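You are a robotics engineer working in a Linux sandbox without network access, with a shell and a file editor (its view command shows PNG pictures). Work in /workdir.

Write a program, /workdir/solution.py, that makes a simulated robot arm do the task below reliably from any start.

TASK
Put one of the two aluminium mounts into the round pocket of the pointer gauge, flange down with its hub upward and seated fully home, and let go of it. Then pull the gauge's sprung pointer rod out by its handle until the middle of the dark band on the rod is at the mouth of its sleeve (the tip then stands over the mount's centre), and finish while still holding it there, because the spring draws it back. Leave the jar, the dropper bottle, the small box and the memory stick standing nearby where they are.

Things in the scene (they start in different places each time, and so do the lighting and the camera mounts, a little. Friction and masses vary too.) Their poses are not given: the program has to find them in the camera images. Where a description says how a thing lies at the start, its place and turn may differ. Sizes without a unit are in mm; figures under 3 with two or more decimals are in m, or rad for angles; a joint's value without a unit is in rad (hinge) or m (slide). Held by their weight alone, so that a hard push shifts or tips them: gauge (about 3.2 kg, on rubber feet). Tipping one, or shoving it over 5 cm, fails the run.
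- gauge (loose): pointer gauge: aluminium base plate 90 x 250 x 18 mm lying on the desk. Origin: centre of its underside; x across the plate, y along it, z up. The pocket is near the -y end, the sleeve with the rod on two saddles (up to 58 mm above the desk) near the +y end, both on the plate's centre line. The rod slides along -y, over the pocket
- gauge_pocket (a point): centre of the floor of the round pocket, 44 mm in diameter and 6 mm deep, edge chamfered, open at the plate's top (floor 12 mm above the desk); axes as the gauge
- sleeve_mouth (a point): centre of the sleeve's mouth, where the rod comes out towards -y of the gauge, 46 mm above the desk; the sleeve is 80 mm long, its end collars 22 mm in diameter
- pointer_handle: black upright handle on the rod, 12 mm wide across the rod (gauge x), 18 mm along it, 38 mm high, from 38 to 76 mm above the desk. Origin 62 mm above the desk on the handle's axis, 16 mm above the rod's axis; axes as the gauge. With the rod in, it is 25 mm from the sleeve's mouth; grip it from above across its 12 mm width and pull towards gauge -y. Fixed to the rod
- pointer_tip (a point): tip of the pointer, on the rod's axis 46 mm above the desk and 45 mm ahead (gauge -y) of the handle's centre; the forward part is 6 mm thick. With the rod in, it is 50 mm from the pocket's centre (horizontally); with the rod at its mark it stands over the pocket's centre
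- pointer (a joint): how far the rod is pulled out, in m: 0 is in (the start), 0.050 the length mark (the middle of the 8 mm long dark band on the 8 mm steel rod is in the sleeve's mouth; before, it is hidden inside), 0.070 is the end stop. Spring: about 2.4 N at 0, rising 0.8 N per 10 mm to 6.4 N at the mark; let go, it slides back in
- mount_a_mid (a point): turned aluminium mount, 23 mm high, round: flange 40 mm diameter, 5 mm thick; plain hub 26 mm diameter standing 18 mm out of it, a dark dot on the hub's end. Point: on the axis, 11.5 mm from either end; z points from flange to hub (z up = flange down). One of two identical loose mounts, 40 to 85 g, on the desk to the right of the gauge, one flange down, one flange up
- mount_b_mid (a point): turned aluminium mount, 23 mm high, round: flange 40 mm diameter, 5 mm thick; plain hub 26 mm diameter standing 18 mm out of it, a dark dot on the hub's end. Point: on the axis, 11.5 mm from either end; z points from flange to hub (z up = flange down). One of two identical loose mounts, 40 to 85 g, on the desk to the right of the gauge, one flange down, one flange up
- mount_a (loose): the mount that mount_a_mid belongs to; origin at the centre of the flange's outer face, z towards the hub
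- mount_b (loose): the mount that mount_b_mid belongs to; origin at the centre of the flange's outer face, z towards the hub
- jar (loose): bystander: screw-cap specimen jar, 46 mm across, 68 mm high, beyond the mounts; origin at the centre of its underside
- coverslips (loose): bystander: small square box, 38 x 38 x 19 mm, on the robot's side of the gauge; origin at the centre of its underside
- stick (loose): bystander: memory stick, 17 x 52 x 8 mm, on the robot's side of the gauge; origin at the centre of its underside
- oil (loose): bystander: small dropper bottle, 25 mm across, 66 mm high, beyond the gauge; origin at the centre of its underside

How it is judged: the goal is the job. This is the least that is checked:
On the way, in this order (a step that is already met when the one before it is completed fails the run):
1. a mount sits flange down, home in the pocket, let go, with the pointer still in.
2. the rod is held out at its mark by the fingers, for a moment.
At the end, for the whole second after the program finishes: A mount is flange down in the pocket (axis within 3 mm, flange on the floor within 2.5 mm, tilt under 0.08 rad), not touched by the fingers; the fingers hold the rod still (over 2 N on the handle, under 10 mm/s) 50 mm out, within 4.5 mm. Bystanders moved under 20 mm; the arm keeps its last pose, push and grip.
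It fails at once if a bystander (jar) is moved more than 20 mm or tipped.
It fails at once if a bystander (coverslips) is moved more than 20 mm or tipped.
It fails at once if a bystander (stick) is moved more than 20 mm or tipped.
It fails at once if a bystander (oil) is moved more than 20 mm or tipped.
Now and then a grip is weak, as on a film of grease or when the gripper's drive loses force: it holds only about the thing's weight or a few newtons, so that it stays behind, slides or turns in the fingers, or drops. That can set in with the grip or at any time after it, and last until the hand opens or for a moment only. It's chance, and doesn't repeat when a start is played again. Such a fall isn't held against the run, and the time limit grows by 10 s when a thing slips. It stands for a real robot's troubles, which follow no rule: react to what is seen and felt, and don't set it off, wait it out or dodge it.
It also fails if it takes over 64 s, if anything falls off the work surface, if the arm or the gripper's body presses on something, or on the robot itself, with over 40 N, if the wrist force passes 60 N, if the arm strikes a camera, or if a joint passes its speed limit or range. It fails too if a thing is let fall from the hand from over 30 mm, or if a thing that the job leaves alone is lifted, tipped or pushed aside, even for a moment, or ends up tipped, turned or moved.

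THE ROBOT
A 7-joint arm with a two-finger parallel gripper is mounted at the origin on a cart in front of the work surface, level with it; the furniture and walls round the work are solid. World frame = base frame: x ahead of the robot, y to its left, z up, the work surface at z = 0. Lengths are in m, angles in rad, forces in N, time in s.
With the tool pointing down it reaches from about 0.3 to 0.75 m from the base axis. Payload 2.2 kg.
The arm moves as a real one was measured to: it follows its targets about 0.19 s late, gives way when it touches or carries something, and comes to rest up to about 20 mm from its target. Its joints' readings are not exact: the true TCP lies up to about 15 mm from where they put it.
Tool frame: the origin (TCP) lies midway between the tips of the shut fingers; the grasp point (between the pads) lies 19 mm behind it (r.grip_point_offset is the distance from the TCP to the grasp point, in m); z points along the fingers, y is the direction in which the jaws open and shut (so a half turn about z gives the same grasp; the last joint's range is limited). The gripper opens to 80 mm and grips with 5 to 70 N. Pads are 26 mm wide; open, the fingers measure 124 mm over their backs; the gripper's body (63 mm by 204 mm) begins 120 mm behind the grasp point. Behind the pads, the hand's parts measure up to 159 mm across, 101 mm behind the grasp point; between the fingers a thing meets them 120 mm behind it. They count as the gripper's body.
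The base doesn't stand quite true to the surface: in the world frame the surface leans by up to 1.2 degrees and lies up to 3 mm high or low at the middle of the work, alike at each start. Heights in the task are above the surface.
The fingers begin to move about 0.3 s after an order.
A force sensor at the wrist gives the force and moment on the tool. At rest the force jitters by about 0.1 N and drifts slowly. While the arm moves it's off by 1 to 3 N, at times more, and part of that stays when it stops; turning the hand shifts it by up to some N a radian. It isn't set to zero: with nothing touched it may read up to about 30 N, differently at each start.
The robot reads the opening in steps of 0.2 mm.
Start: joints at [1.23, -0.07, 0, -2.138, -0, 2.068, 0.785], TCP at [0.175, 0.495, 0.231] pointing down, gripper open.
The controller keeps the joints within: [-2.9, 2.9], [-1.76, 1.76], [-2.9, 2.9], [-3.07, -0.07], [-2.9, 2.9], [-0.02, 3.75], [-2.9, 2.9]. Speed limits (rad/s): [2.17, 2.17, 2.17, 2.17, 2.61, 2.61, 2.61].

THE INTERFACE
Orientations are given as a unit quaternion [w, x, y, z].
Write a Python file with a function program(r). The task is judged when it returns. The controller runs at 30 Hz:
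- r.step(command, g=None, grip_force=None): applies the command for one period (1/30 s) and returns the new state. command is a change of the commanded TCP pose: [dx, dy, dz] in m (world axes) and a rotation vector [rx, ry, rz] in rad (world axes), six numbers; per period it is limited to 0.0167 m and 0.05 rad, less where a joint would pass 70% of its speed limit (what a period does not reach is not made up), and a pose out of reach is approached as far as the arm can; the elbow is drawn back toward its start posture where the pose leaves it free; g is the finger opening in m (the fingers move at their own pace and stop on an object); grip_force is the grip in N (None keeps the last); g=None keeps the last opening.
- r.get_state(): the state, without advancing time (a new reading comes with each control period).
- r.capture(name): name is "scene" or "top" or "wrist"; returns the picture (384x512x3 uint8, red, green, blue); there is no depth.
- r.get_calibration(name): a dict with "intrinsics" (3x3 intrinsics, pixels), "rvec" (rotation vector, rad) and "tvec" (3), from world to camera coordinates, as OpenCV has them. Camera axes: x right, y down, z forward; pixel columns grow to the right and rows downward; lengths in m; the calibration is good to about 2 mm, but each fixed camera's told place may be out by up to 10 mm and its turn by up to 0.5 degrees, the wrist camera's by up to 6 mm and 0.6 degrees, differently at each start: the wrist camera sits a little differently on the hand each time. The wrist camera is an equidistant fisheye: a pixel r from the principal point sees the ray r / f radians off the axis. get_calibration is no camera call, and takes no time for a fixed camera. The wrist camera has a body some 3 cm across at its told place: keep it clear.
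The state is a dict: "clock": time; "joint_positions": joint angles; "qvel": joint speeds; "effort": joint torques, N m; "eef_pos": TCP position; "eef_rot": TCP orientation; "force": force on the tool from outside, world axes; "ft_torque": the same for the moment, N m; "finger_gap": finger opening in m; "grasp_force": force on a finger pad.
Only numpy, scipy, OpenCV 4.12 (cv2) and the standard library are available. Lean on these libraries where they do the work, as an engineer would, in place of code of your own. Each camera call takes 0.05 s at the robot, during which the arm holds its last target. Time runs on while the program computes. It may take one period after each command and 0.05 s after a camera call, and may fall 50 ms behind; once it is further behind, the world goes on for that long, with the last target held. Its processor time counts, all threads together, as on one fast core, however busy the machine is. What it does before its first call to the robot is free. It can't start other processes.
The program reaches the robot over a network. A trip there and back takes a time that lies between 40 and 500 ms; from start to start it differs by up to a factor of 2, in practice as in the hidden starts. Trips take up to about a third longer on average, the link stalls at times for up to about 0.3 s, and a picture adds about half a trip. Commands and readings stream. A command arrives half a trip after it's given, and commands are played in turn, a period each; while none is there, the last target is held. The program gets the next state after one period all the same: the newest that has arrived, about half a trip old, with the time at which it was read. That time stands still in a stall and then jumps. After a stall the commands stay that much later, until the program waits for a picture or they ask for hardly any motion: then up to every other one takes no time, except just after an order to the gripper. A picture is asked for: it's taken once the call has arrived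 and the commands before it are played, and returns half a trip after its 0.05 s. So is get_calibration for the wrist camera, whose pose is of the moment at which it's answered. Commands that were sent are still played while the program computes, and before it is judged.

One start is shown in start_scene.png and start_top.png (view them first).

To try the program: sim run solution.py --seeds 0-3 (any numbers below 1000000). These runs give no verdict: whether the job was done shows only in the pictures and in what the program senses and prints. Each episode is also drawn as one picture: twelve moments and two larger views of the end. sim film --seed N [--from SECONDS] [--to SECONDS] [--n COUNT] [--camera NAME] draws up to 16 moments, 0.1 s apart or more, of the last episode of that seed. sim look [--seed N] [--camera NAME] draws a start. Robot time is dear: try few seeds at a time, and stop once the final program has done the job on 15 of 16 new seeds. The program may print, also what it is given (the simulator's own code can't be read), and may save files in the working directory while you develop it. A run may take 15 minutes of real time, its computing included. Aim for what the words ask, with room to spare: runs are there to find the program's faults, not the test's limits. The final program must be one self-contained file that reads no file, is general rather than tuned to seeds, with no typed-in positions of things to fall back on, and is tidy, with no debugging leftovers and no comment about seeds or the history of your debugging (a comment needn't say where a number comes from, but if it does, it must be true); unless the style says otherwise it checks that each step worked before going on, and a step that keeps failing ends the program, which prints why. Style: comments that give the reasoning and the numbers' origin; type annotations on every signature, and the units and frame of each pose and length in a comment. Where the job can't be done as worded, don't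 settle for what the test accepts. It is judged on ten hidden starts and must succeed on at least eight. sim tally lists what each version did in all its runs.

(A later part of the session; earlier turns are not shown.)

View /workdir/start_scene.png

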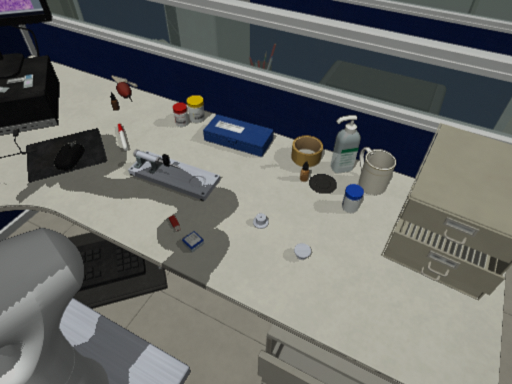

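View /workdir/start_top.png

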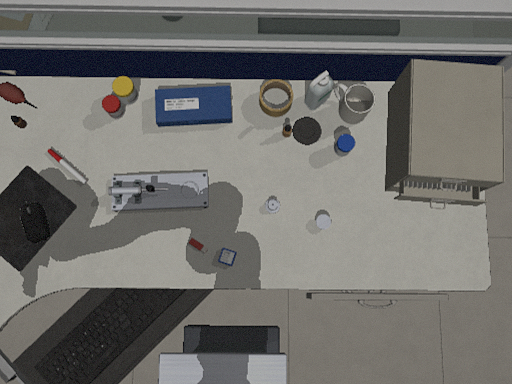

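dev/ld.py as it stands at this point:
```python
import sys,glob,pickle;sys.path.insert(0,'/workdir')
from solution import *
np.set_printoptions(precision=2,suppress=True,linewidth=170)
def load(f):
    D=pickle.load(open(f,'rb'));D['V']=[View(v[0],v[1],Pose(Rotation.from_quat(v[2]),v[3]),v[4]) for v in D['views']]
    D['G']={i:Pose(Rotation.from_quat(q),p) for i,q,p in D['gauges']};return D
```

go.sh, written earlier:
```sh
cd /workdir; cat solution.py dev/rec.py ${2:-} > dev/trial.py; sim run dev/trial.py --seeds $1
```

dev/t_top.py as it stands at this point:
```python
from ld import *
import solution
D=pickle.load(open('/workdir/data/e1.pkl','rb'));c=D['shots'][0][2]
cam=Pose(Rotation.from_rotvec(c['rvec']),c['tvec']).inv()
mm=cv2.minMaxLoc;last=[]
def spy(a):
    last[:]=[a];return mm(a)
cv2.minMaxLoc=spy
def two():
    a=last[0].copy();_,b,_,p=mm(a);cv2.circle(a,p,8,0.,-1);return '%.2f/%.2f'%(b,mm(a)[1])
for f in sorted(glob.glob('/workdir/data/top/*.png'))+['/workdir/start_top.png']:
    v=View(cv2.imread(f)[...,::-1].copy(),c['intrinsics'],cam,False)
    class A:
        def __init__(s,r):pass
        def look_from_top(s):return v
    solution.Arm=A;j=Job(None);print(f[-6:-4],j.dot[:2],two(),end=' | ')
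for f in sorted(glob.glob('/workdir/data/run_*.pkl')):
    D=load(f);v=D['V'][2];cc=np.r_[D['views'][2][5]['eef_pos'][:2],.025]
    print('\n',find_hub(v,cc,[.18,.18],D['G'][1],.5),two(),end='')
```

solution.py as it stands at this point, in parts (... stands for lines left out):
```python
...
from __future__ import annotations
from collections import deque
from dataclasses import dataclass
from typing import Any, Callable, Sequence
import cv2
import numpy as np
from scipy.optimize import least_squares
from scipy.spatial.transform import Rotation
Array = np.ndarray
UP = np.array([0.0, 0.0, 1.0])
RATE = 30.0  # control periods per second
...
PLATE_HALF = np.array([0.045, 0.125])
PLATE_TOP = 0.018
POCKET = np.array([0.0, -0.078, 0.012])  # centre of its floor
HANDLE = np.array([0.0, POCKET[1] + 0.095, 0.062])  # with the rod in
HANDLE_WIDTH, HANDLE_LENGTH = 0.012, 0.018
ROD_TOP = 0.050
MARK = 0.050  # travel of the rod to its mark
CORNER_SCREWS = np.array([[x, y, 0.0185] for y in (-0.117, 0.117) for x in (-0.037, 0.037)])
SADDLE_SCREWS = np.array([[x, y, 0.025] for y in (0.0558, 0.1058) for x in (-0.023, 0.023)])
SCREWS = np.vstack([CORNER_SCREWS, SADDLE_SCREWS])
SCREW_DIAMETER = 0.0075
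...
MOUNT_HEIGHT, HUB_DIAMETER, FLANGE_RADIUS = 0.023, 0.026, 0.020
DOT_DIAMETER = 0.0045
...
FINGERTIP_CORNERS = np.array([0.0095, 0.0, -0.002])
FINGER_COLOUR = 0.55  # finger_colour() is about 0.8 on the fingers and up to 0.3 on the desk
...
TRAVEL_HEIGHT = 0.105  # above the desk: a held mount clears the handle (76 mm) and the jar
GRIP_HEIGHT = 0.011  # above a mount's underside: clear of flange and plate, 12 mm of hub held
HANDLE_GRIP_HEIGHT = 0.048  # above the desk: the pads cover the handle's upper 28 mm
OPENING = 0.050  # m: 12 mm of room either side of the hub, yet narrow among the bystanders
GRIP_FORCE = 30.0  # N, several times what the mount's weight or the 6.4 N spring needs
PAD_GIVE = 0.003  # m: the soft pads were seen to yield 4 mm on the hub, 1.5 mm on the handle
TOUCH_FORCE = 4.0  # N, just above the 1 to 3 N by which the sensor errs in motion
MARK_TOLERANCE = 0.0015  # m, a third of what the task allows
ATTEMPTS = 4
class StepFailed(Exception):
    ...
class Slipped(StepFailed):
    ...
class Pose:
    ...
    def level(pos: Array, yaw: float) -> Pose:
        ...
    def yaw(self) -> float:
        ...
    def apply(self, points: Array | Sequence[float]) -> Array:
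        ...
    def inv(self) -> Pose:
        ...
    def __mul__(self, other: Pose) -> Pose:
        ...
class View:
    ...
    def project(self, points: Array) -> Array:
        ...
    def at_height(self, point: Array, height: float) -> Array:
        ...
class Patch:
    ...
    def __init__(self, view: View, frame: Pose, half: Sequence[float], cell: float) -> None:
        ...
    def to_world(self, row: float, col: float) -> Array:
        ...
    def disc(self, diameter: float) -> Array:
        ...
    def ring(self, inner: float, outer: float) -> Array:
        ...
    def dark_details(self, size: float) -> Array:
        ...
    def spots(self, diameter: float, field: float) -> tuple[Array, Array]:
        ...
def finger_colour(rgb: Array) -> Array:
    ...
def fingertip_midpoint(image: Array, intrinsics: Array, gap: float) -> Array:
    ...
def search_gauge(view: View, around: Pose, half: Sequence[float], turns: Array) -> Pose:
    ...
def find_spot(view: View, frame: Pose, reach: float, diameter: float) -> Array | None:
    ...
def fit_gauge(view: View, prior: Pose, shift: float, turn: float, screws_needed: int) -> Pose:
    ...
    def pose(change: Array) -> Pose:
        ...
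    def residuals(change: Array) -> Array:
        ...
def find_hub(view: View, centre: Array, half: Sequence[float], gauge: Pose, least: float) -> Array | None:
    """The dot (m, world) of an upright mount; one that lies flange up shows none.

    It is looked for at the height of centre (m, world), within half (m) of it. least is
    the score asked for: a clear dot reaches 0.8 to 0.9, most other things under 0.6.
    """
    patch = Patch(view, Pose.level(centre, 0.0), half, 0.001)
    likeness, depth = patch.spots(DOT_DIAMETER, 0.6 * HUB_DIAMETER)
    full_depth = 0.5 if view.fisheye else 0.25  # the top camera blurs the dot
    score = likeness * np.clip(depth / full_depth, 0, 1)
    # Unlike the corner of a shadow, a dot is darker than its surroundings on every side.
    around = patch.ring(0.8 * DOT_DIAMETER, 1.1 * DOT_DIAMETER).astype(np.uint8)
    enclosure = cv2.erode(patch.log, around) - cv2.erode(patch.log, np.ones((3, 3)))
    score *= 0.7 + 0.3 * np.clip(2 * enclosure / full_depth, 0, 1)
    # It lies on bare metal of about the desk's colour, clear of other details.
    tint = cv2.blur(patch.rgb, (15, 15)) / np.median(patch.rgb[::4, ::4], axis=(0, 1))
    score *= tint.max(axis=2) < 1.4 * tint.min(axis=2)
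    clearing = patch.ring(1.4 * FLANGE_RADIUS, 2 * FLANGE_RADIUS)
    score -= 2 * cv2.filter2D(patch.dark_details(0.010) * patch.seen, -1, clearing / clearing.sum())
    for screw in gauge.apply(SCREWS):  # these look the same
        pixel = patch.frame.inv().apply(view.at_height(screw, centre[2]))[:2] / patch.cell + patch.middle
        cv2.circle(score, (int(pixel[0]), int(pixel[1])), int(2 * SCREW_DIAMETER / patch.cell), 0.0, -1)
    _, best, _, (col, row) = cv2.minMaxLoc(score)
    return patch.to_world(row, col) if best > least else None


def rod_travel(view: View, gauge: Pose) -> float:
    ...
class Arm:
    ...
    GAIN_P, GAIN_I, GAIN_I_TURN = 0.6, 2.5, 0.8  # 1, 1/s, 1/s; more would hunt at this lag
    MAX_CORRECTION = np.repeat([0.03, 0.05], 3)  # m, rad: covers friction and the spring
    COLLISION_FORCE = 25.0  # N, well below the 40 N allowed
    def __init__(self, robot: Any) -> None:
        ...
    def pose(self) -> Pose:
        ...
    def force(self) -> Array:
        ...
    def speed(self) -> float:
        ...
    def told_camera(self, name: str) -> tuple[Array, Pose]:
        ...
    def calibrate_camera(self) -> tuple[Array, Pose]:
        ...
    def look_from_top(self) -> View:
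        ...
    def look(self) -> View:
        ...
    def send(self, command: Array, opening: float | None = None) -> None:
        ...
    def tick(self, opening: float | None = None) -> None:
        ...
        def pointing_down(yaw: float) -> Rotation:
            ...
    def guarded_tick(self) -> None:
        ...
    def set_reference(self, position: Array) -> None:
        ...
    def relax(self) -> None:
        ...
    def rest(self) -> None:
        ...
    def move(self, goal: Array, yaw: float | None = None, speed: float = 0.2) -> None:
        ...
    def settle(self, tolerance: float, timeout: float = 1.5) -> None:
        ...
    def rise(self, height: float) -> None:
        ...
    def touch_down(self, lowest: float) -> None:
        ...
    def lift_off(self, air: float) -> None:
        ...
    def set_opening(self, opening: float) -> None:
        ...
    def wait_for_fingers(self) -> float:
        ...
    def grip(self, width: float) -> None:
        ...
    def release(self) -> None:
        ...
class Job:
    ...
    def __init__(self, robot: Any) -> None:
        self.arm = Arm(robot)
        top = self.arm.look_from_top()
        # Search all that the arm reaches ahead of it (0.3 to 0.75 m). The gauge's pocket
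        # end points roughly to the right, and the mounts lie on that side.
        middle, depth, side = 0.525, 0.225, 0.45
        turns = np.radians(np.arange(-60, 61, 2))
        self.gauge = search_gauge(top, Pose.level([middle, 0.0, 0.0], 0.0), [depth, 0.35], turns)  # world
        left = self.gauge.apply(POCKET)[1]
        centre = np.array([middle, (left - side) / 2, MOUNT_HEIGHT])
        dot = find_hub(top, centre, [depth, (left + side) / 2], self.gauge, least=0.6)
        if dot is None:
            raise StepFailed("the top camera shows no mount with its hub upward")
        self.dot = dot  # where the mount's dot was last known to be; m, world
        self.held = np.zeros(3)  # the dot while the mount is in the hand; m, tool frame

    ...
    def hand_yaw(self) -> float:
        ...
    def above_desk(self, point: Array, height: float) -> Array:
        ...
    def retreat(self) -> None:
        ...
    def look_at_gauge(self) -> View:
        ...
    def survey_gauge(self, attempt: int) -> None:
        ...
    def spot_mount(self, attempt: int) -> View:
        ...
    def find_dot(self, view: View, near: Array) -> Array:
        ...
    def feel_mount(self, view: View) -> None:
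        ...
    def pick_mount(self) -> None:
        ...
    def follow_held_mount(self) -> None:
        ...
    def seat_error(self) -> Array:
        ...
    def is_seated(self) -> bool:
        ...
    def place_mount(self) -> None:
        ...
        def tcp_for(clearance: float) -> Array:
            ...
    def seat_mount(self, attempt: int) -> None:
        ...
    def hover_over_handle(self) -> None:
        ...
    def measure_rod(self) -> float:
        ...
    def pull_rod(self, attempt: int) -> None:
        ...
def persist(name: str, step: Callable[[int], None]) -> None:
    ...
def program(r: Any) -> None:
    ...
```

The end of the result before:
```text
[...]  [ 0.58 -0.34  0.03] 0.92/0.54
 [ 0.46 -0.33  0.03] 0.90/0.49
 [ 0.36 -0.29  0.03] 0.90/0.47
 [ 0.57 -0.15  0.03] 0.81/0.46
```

```bash
cd /workdir; python3 - <<'E'
s=open('solution.py').read()
s=s.replace("left = self.gauge.apply(POCKET)[1]","left = self.gauge.pos[1]")
s=s.replace('''    for screw in gauge.apply(SCREWS):  # these''','''    if not view.fisheye:  # with the hand's shadow far away, the hub's end is also evenly bright
        face = patch.ring(1.2 * DOT_DIAMETER, 0.33 * HUB_DIAMETER).astype(np.uint8)
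        score -= 0.35 * cv2.morphologyEx(patch.log, cv2.MORPH_GRADIENT, face)
    for screw in gauge.apply(SCREWS):  # these''')
s=s.replace("most other things under 0.6","most other things under 0.7")
open('solution.py','w').write(s)
E
for s in $(seq 40 99); do f=$(sim look --seed $s --camera top | awk '{print $2}'); mv $f data/top/$s.png; done
sed -i "s/print(f\[-6:-4\],j.dot/im=v.image[...,::-1].copy();p=cv2.projectPoints(j.dot[None],c['rvec'],c['tvec'],c['intrinsics'],None)[0][0,0].round().astype(int);out.append(cv2.resize(im[p[1]-20:p[1]+20,p[0]-20:p[0]+20],(120,120),interpolation=cv2.INTER_CUBIC));print(f[-6:-4],j.dot/; s/^import solution/import solution;out=[]/" dev/t_top.py; echo "cv2.imwrite('/tmp/m.png',np.vstack([np.hstack(out[i:i+10]) for i in range(0,100,10)]))" >> dev/t_top.py; python3 dev/t_top.py
```

View /tmp/m.png

```text
00 [ 0.57 -0.13] 0.86/0.47 | 01 [ 0.61 -0.3 ] 0.85/0.45 | 02 [ 0.39 -0.26] 0.88/0.57 | 03 [ 0.48 -0.31] 0.84/0.59 | 04 [ 0.57 -0.22] 0.86/0.56 | 05 [ 0.47 -0.39] 0.88/0.61 | 06 [ 0.53 -0.12] 0.85/0.47 | 07 [ 0.58 -0.15] 0.85/0.45 | 08 [ 0.53 -0.27] 0.88/0.79 | 09 [ 0.55 -0.33] 0.87/0.45 | 10 [ 0.54 -0.29] 0.85/0.46 | 11 [ 0.62 -0.34] 0.88/0.51 | 12 [ 0.51 -0.18] 0.87/0.55 | 13 [ 0.52 -0.36] 0.84/0.53 | 14 [ 0.44 -0.2 ] 0.87/0.57 | 15 [ 0.45 -0.18] 0.87/0.45 | 16 [ 0.53 -0.32] 0.87/0.51 | 17 [ 0.57 -0.35] 0.84/0.41 | 18 [ 0.54 -0.24] 0.86/0.58 | 19 [ 0.6  -0.11] 0.88/0.55 | 20 [ 0.4  -0.28] 0.86/0.43 | 21 [ 0.42 -0.26] 0.85/0.52 | 22 [ 0.43 -0.3 ] 0.87/0.49 | 23 [ 0.59 -0.24] 0.82/0.41 | 24 [ 0.6  -0.24] 0.87/0.55 | 25 [ 0.45 -0.36] 0.86/0.48 | 26 [ 0.5  -0.25] 0.88/0.50 | 27 [ 0.51 -0.26] 0.80/0.47 | 28 [ 0.52 -0.3 ] 0.86/0.52 | 29 [ 0.43 -0.21] 0.85/0.44 | 30 [ 0.43 -0.31] 0.85/0.46 | 31 [ 0.63 -0.24] 0.85/0.33 | 32 [ 0.62 -0.26] 0.85/0.54 | 33 [ 0.37 -0.25] 0.86/0.55 | 34 [ 0.57 -0.22] 0.79/0.46 | 35 [ 0.49 -0.22] 0.85/0.46 | 36 [ 0.55 -0.27] 0.86/0.43 | 37 [ 0.59 -0.25] 0.86/0.60 | 38 [ 0.35 -0.28] 0.86/0.46 | 39 [ 0.5  -0.34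] 0.88/0.49 | 40 [ 0.61 -0.19] 0.85/0.50 | 41 [ 0.36 -0.25] 0.87/0.47 | 42 [ 0.42 -0.18] 0.88/0.52 | 43 [ 0.5 -0.3] 0.85/0.48 | 44 [ 0.53 -0.25] 0.85/0.47 | 45 [ 0.58 -0.25] 0.84/0.48 | 46 [ 0.61 -0.26] 0.85/0.51 | 47 [ 0.68 -0.26] 0.85/0.51 | 48 [ 0.55 -0.13] 0.88/0.45 | 49 [ 0.49 -0.21] 0.87/0.72 | 50 [ 0.43 -0.24] 0.87/0.53 | 51 [ 0.54 -0.26] 0.88/0.64 | 52 [ 0.57 -0.2 ] 0.86/0.52 | 53 [ 0.56 -0.24] 0.84/0.49 | 54 [ 0.46 -0.14] 0.86/0.46 | 55 [ 0.44 -0.21] 0.86/0.57 | 56 [ 0.47 -0.14] 0.87/0.53 | 57 [ 0.39 -0.28] 0.85/0.34 | 58 [ 0.49 -0.21] 0.84/0.45 | 59 [ 0.47 -0.23] 0.88/0.43 | 60 [ 0.47 -0.29] 0.87/0.39 | 61 [ 0.47 -0.26] 0.86/0.46 | 62 [ 0.55 -0.17] 0.87/0.51 | 63 [ 0.49 -0.12] 0.86/0.38 | 64 [ 0.64 -0.14] 0.86/0.62 | 65 [ 0.51 -0.33] 0.84/0.50 | 66 [ 0.46 -0.17] 0.88/0.56 | 67 [ 0.39 -0.19] 0.86/0.39 | 68 [ 0.47 -0.16] 0.84/0.54 | 69 [ 0.46 -0.3 ] 0.87/0.43 | 70 [ 0.57 -0.11] 0.82/0.56 | 71 [ 0.53 -0.33] 0.86/0.48 | 72 [ 0.56 -0.1 ] 0.85/0.63 | 73 [ 0.62 -0.14] 0.82/0.45 | 74 [ 0.58 -0.23] 0.84/0.62 | 75 [ 0.58 -0.18] 0.87/0.42 | 76 [ 0.48 -0.25] 0.85/0.54 | 77 [ 0.48 -0.15] 0.87/0.42 | 78 [ 0.55 -0.2 ] 0.87/0.61 | 79 [ 0.55 -0.3 ] 0.84/0.41 | 80 [ 0.62 -0.33] 0.84/0.52 | 81 [ 0.54 -0.19] 0.83/0.46 | 82 [ 0.52 -0.36] 0.88/0.55 | 83 [ 0.49 -0.21] 0.85/0.56 | 84 [ 0.54 -0.25] 0.86/0.43 | 85 [ 0.55 -0.29] 0.84/0.55 | 86 [ 0.46 -0.34] 0.84/0.48 | 87 [ 0.39 -0.25] 0.85/0.41 | 88 [ 0.52 -0.3 ] 0.85/0.39 | 89 [ 0.43 -0.17] 0.88/0.61 | 90 [ 0.49 -0.17] 0.87/0.54 | 91 [ 0.56 -0.17] 0.84/0.50 | 92 [ 0.51 -0.29] 0.87/0.40 | 93 [ 0.41 -0.31] 0.87/0.46 | 94 [ 0.45 -0.28] 0.88/0.53 | 95 [ 0.44 -0.26] 0.87/0.40 | 96 [ 0.57 -0.19] 0.84/0.49 | 97 [ 0.56 -0.22] 0.86/0.46 | 98 [ 0.66 -0.12] 0.85/0.43 | 99 [ 0.41 -0.2 ] 0.86/0.51 | op [ 0.53 -0.09] 0.87/0.55 | 
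 [ 0.58 -0.34  0.03] 0.92/0.54
 [ 0.46 -0.33  0.03] 0.90/0.49
 [ 0.36 -0.29  0.03] 0.90/0.47
 [ 0.57 -0.15  0.03] 0.81/0.46
```

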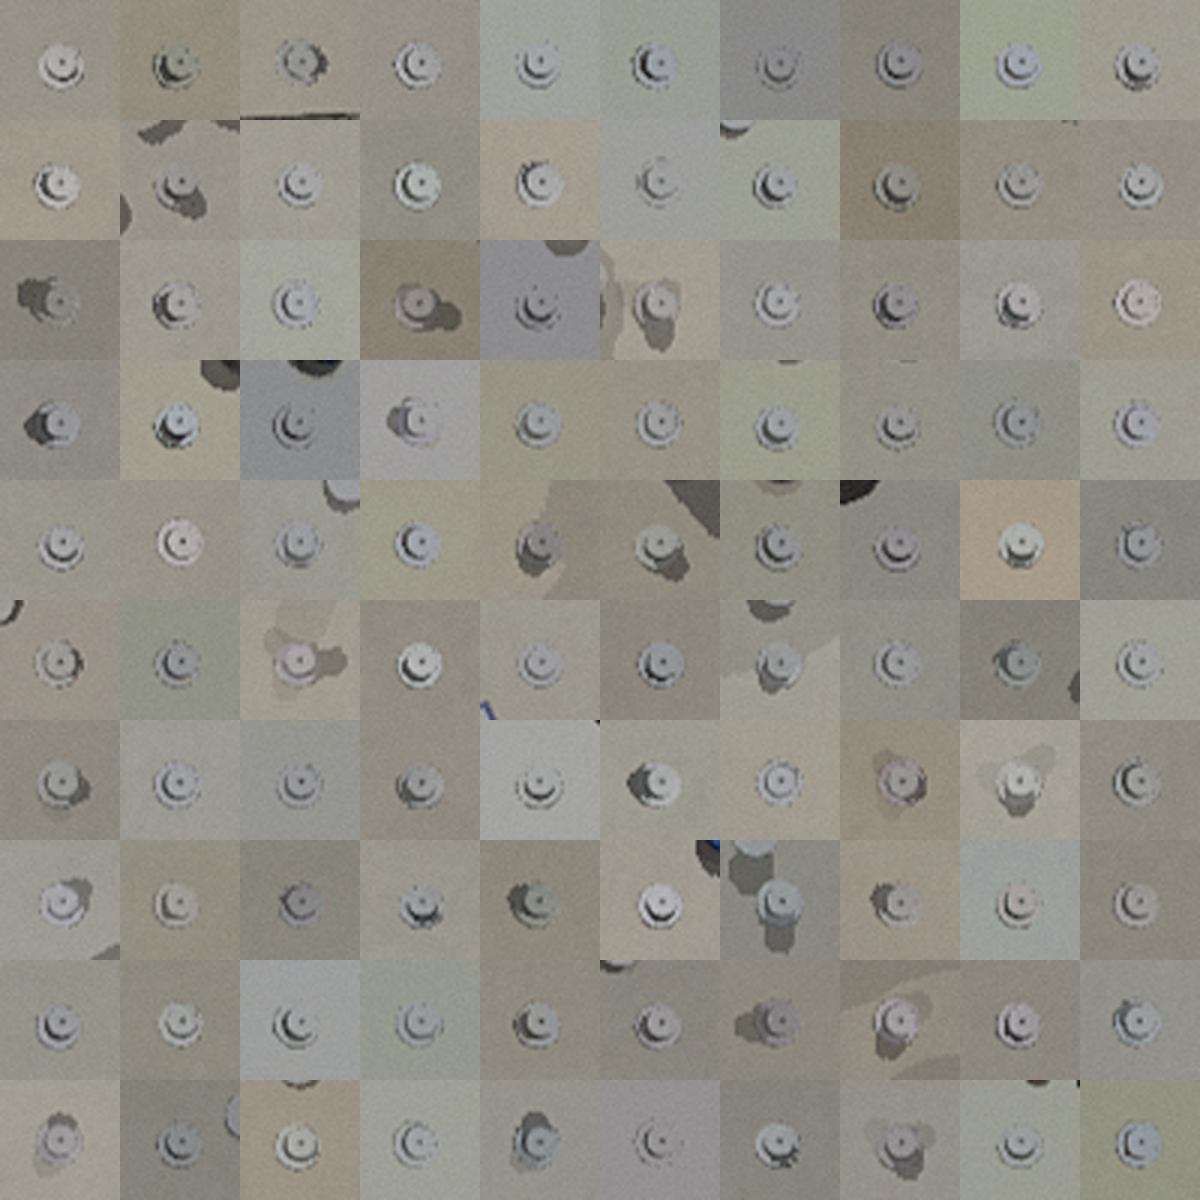

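```bash
cd /workdir; mkdir -p data/wr; for s in $(seq 0 47); do f=$(sim look --seed $s --camera wrist | awk '{print $2}'); mv $f data/wr/$(printf %02d $s).png; done; cd dev; python3 - <<'E'
from ld import *
K=np.array([[297.3,0,255.5],[0,297.3,191.5],[0,0,1]]);out=[];px=[]
ud=cv2.fisheye.undistortPoints
def spy(p,*a): px[:]=p[:,0];return ud(p,*a)
cv2.fisheye.undistortPoints=spy
for f in sorted(glob.glob('../data/wr/*.png')):
    im=cv2.imread(f);print(f[-6:-4],fingertip_midpoint(im[...,::-1],K,.0805)*1e3,end=' ')
    for p in px:
        x,y=p.round().astype(int)-10;c=cv2.resize(im[y:y+20,x:x+20],None,fx=7,fy=7,interpolation=cv2.INTER_CUBIC);c=(255*(c/255.)**.6).astype('u1');cv2.circle(c,((p-[x,y]+.5)*7).astype(int),2,(255,0,0),-1);out.append(c)
cv2.imwrite('/tmp/m.png',np.vstack([np.hstack(out[i:i+12]) for i in range(0,96,12)]))
E
```

View /tmp/m.png

```bash
cd /workdir; mkdir -p data/old; mv data/run_* data/old; bash dev/go.sh 5,11,23,25
```

```text
00 [ -5.6   16.96 189.44] 01 [-11.08  16.19 191.57] 02 [ -6.04  17.24 193.76] 03 [ -7.27  13.9  187.55] 04 [  1.92  30.8  103.01] 05 [ -5.42   8.56 191.53] 06 [ -5.34  14.81 185.74] 07 [ -8.58  14.19 187.36] 08 [ -8.97  14.98 189.49] 09 [ 1.75 36.28 83.72] 10 [-11.13  16.19 194.39] 11 [ -5.01  17.4  194.06] 12 [ -7.52  12.5  186.22] 13 [-13.44  29.61 129.81] 14 [  3.47  31.93 104.34] 15 [-5.57 37.7  82.09] 16 [ 0.46 39.85 80.44] 17 [ -7.79  10.87 185.67] 18 [ -6.03  17.69 187.43] 19 [-19.31  14.8  130.59] 20 [-13.36  23.56 127.19] 21 [ -6.54  12.   188.08] 22 [ -6.43  14.57 192.33] 23 [ -6.21  16.06 187.21] 24 [-11.94   8.29 191.64] 25 [-11.23  15.8  191.84] 26 [ -8.29  18.19 188.97] 27 [ -3.24  12.36 193.83] 28 [ -9.37   9.6  191.26] 29 [ -6.55  16.87 187.99] 30 [ -7.48  15.65 194.08] 31 [ -2.19  10.4  189.21] 32 [ -7.97  13.55 187.68] 33 [ -7.03   7.81 189.8 ] 34 [ -9.12  16.89 190.65] 35 [ -6.27  16.02 194.79] 36 [ -5.04  11.6  192.73] 37 [ -8.2   13.62 194.25] 38 [ 3.36 38.98 87.74] 39 [ -4.43  11.45 189.78] 40 [-11.39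  13.43 194.83] 41 [ -6.87  11.87 186.34] 42 [-7.48 36.46 88.22] 43 [ -6.71   9.37 187.58] 44 [-10.59  15.12 187.53] 45 [ -7.07  15.58 193.12] 46 [ -1.55  29.59 101.09] 47 [ -7.51  10.41 194.45]
```

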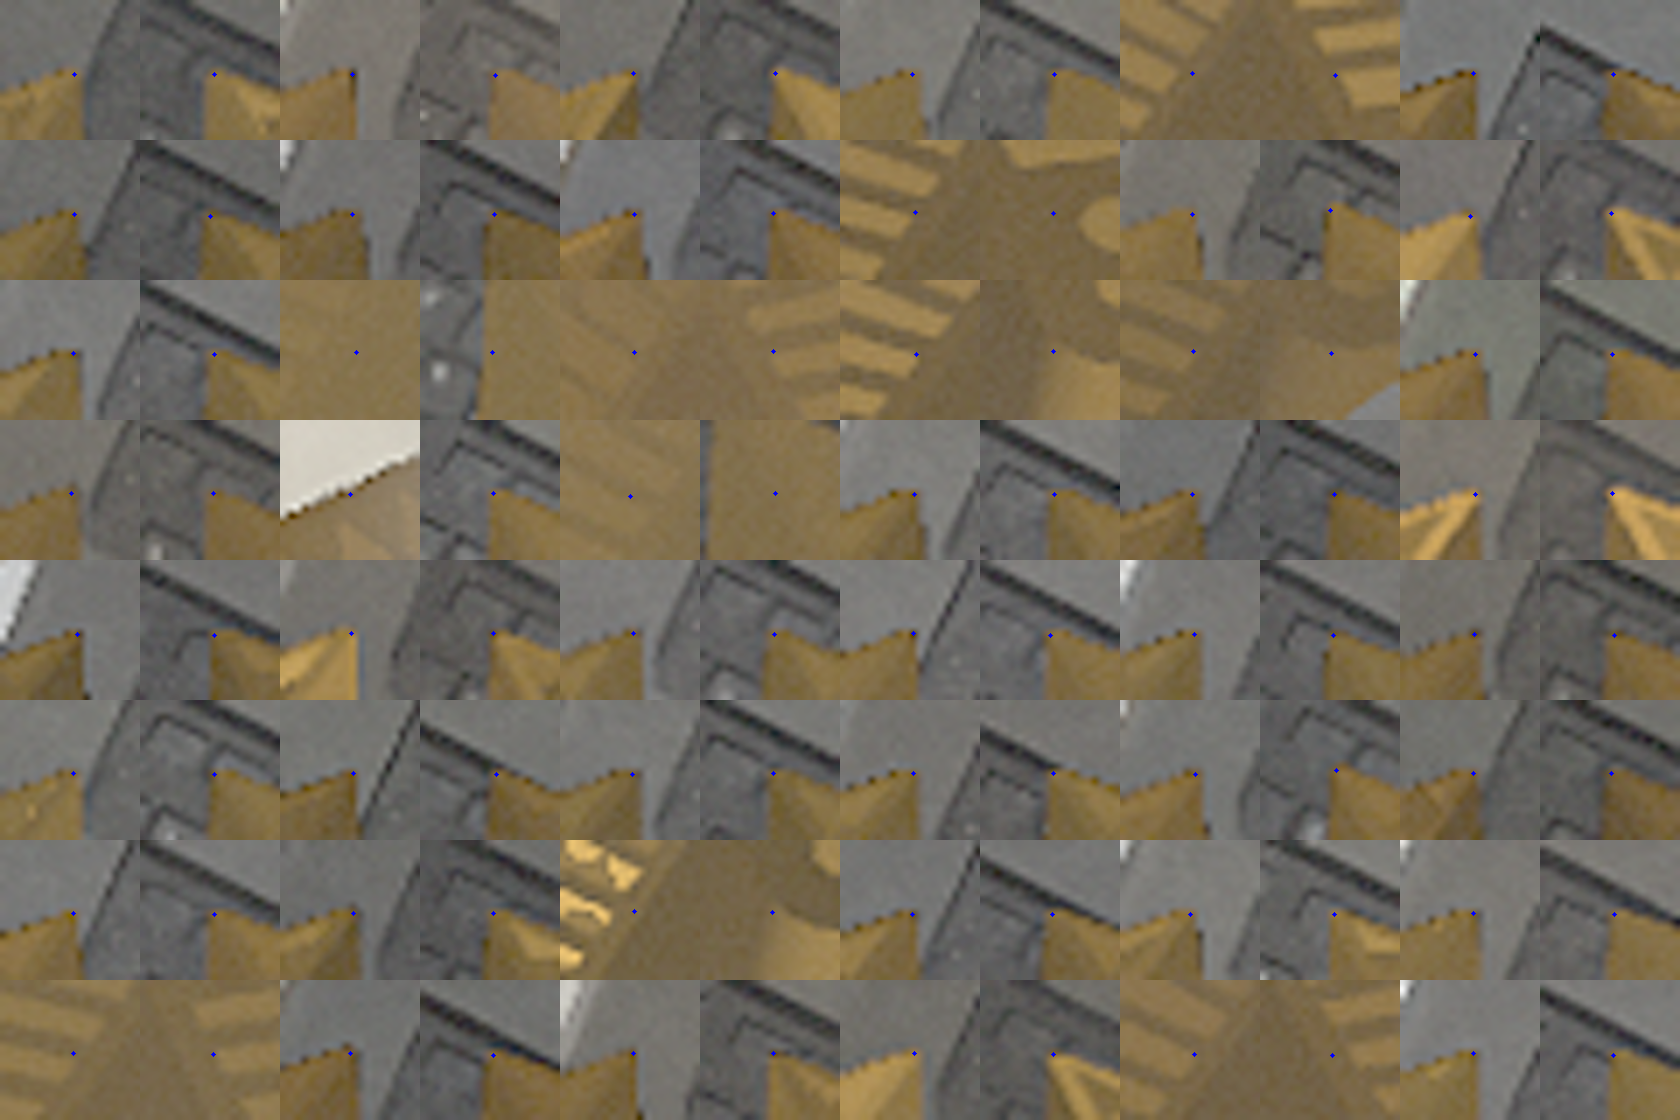

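```text
seed 5: ran (34.1 s, 0.4 s of it while the program computed)
  peaks (forces smoothed over 0.04 s; joint_speed as a share of its limit): {'wrist_N': 11.31, 'joint_speed': 0.32}
  printed:
       . survey_gauge 3.6 (array([501.4,  94.2,   2.1]), array([-5.3, -2.4, -0.4]))
       . spot_mount 7.7 (array([ 449.4, -419.8,   25.1]), array([-7., -9.]))
       . feel_mount 11.9 [ 450.7 -419.4   26.5]
       . follow_held_mount 19.5 (array([ 1.3, -2.4, 32. ]), array([ -0.6,  -0.2, -12.2]))
       . follow_held_mount 21.9 (array([ 2.6,  0.3, -1.2]), array([ -0.6,  -0.2, -12.2]))
    Mount seated, measured [ 2.5 -1.1 -0.2] mm from the pocket's centre.
       . measure_rod 26.0 (np.float64(-0.1), array([-0.1, -0.2,  0.2]))
       . measure_rod 28.9 (np.float64(-0.1), array([-5.4, -1.1,  5.1]))
       . measure_rod 31.4 (np.float64(48.1), array([-3.7,  6.4,  3.8]))
       . measure_rod 32.4 (np.float64(49.9), array([-3.8,  6.8,  3.9]))
       . measure_rod 32.7 (np.float64(49.9), array([-3.8,  6.8,  3.8]))
    Holding the rod 49.9 mm out.
    data/run_03c19573.pkl
seed 11: ran (37.13 s, 0.35 s of it while the program computed)
  peaks (forces smoothed over 0.04 s; joint_speed as a share of its limit): {'wrist_N': 12.48, 'joint_speed': 0.45}
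  printed:
       . survey_gauge 3.8 (array([471.2,  24.8,   2.5]), array([-10.2,  -1.5,  -0.2]))
       . spot_mount 7.4 (array([ 635.2, -362.2,   25.5]), array([-10.,  -6.]))
       . feel_mount 11.4 [ 635.8 -359.8   30.8]
    Keeping the gauge's last pose: only 1 of the gauge's screws are in sight.
       . follow_held_mount 18.9 (array([-1.3, -0.3, 31.5]), array([ -0.2,   0. , -12.5]))
       . follow_held_mount 21.3 (array([ 6.3, -2.1,  7.2]), array([ -0.2,   0. , -12.5]))
    The mount came down [ 6.3 -2.1  7.2] mm from home; aiming again.
       . follow_held_mount 25.0 (array([ 2.9, -0.2,  1.8]), array([ -0.2,   0. , -12.5]))
    Mount seated, measured [ 2.4 -0.5 -1.4] mm from the pocket's centre.
       . measure_rod 29.2 (np.float64(-0.4), array([-0.2,  0.1,  1. ]))
       . measure_rod 32.1 (np.float64(-0.4), array([-5.7, -0.2,  5.3]))
       . measure_rod 34.5 (np.float64(48.4), array([-3.3,  6.8,  4.6]))
       . measure_rod 35.4 (np.float64(50.1), array([-3.2,  7.5,  4.5]))
       . measure_rod 35.7 (np.float64(50.4), array([-3.2,  7.4,  4.5]))
    Holding the rod 50.4 mm out.
    data/run_03cecd1e.pkl
seed 23: ran (33.37 s, 0.38 s of it while the program computed)
  peaks (forces smoothed over 0.04 s; joint_speed as a share of its limit): {'wrist_N': 11.09, 'joint_speed': 0.33}
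  printed:
       . survey_gauge 3.4 (array([525.1, 161. ,   3.9]), array([-16.9,  -2.3,   0.2]))
       . spot_mount 7.1 (array([ 581.1, -288. ,   26.9]), array([-6., -5.]))
       . feel_mount 11.9 [ 582.3 -287.    28.7]
       . follow_held_mount 19.2 (array([ 0.5, -1.9, 32.6]), array([  0.3,   0. , -11.4]))
       . follow_held_mount 21.6 (array([ 1.9, -0.2,  0.1]), array([  0.3,   0. , -11.4]))
    Mount seated, measured [ 2.4 -0.9 -1.1] mm from the pocket's centre.
       . measure_rod 25.7 (np.float64(-0.9), array([-0.4,  0. ,  0.3]))
       . measure_rod 28.5 (np.float64(-0.9), array([-6.3, -1.3,  5.2]))
       . measure_rod 31.7 (np.float64(48.9), array([-1.2,  7.1,  2.6]))
       . measure_rod 32.0 (np.float64(48.9), array([-1. ,  7. ,  2.5]))
    Holding the rod 48.9 mm out.
    data/run_0343dbdb.pkl
seed 25: ran (32.57 s, 0.27 s of it while the program computed)
  peaks (forces smoothed over 0.04 s; joint_speed as a share of its limit): {'wrist_N': 8.93, 'joint_speed': 0.32}
  printed:
       . survey_gauge 4.3 (array([ 513.8, -107.6,    4.3]), array([-6.3, -2.2, -1. ]))
       . spot_mount 7.3 (array([ 431.8, -407.6,   27.3]), array([-6., -3.]))
       . feel_mount 11.6 [ 433.2 -408.5   25.9]
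       . follow_held_mount 18.1 (array([ 0.2, -2.7, 33.3]), array([ -0.4,   0. , -11.3]))
       . follow_held_mount 20.6 (array([ 2.3, -1.4,  0.3]), array([ -0.4,   0. , -11.3]))
    Mount seated, measured [ 1.6 -1.7 -2. ] mm from the pocket's centre.
       . measure_rod 24.7 (np.float64(0.6), array([ 0.1, -0.2,  0.5]))
       . measure_rod 27.8 (np.float64(0.4), array([-5.5,  0.9,  5.4]))
       . measure_rod 30.9 (np.float64(48.6), array([ 1.5,  6.3, -0.8]))
       . measure_rod 31.2 (np.float64(48.6), array([ 1.2,  6.4, -0.6]))
    Holding the rod 48.6 mm out.
    data/run_03f391d3.pkl
seed 5 drawn, picture: /workdir/pics/film_11_5.png
seed 11 drawn, picture: /workdir/pics/film_11_11.png
seed 23 drawn, picture: /workdir/pics/film_11_23.png
seed 25 drawn, picture: /workdir/pics/film_11_25.png
4 run
```

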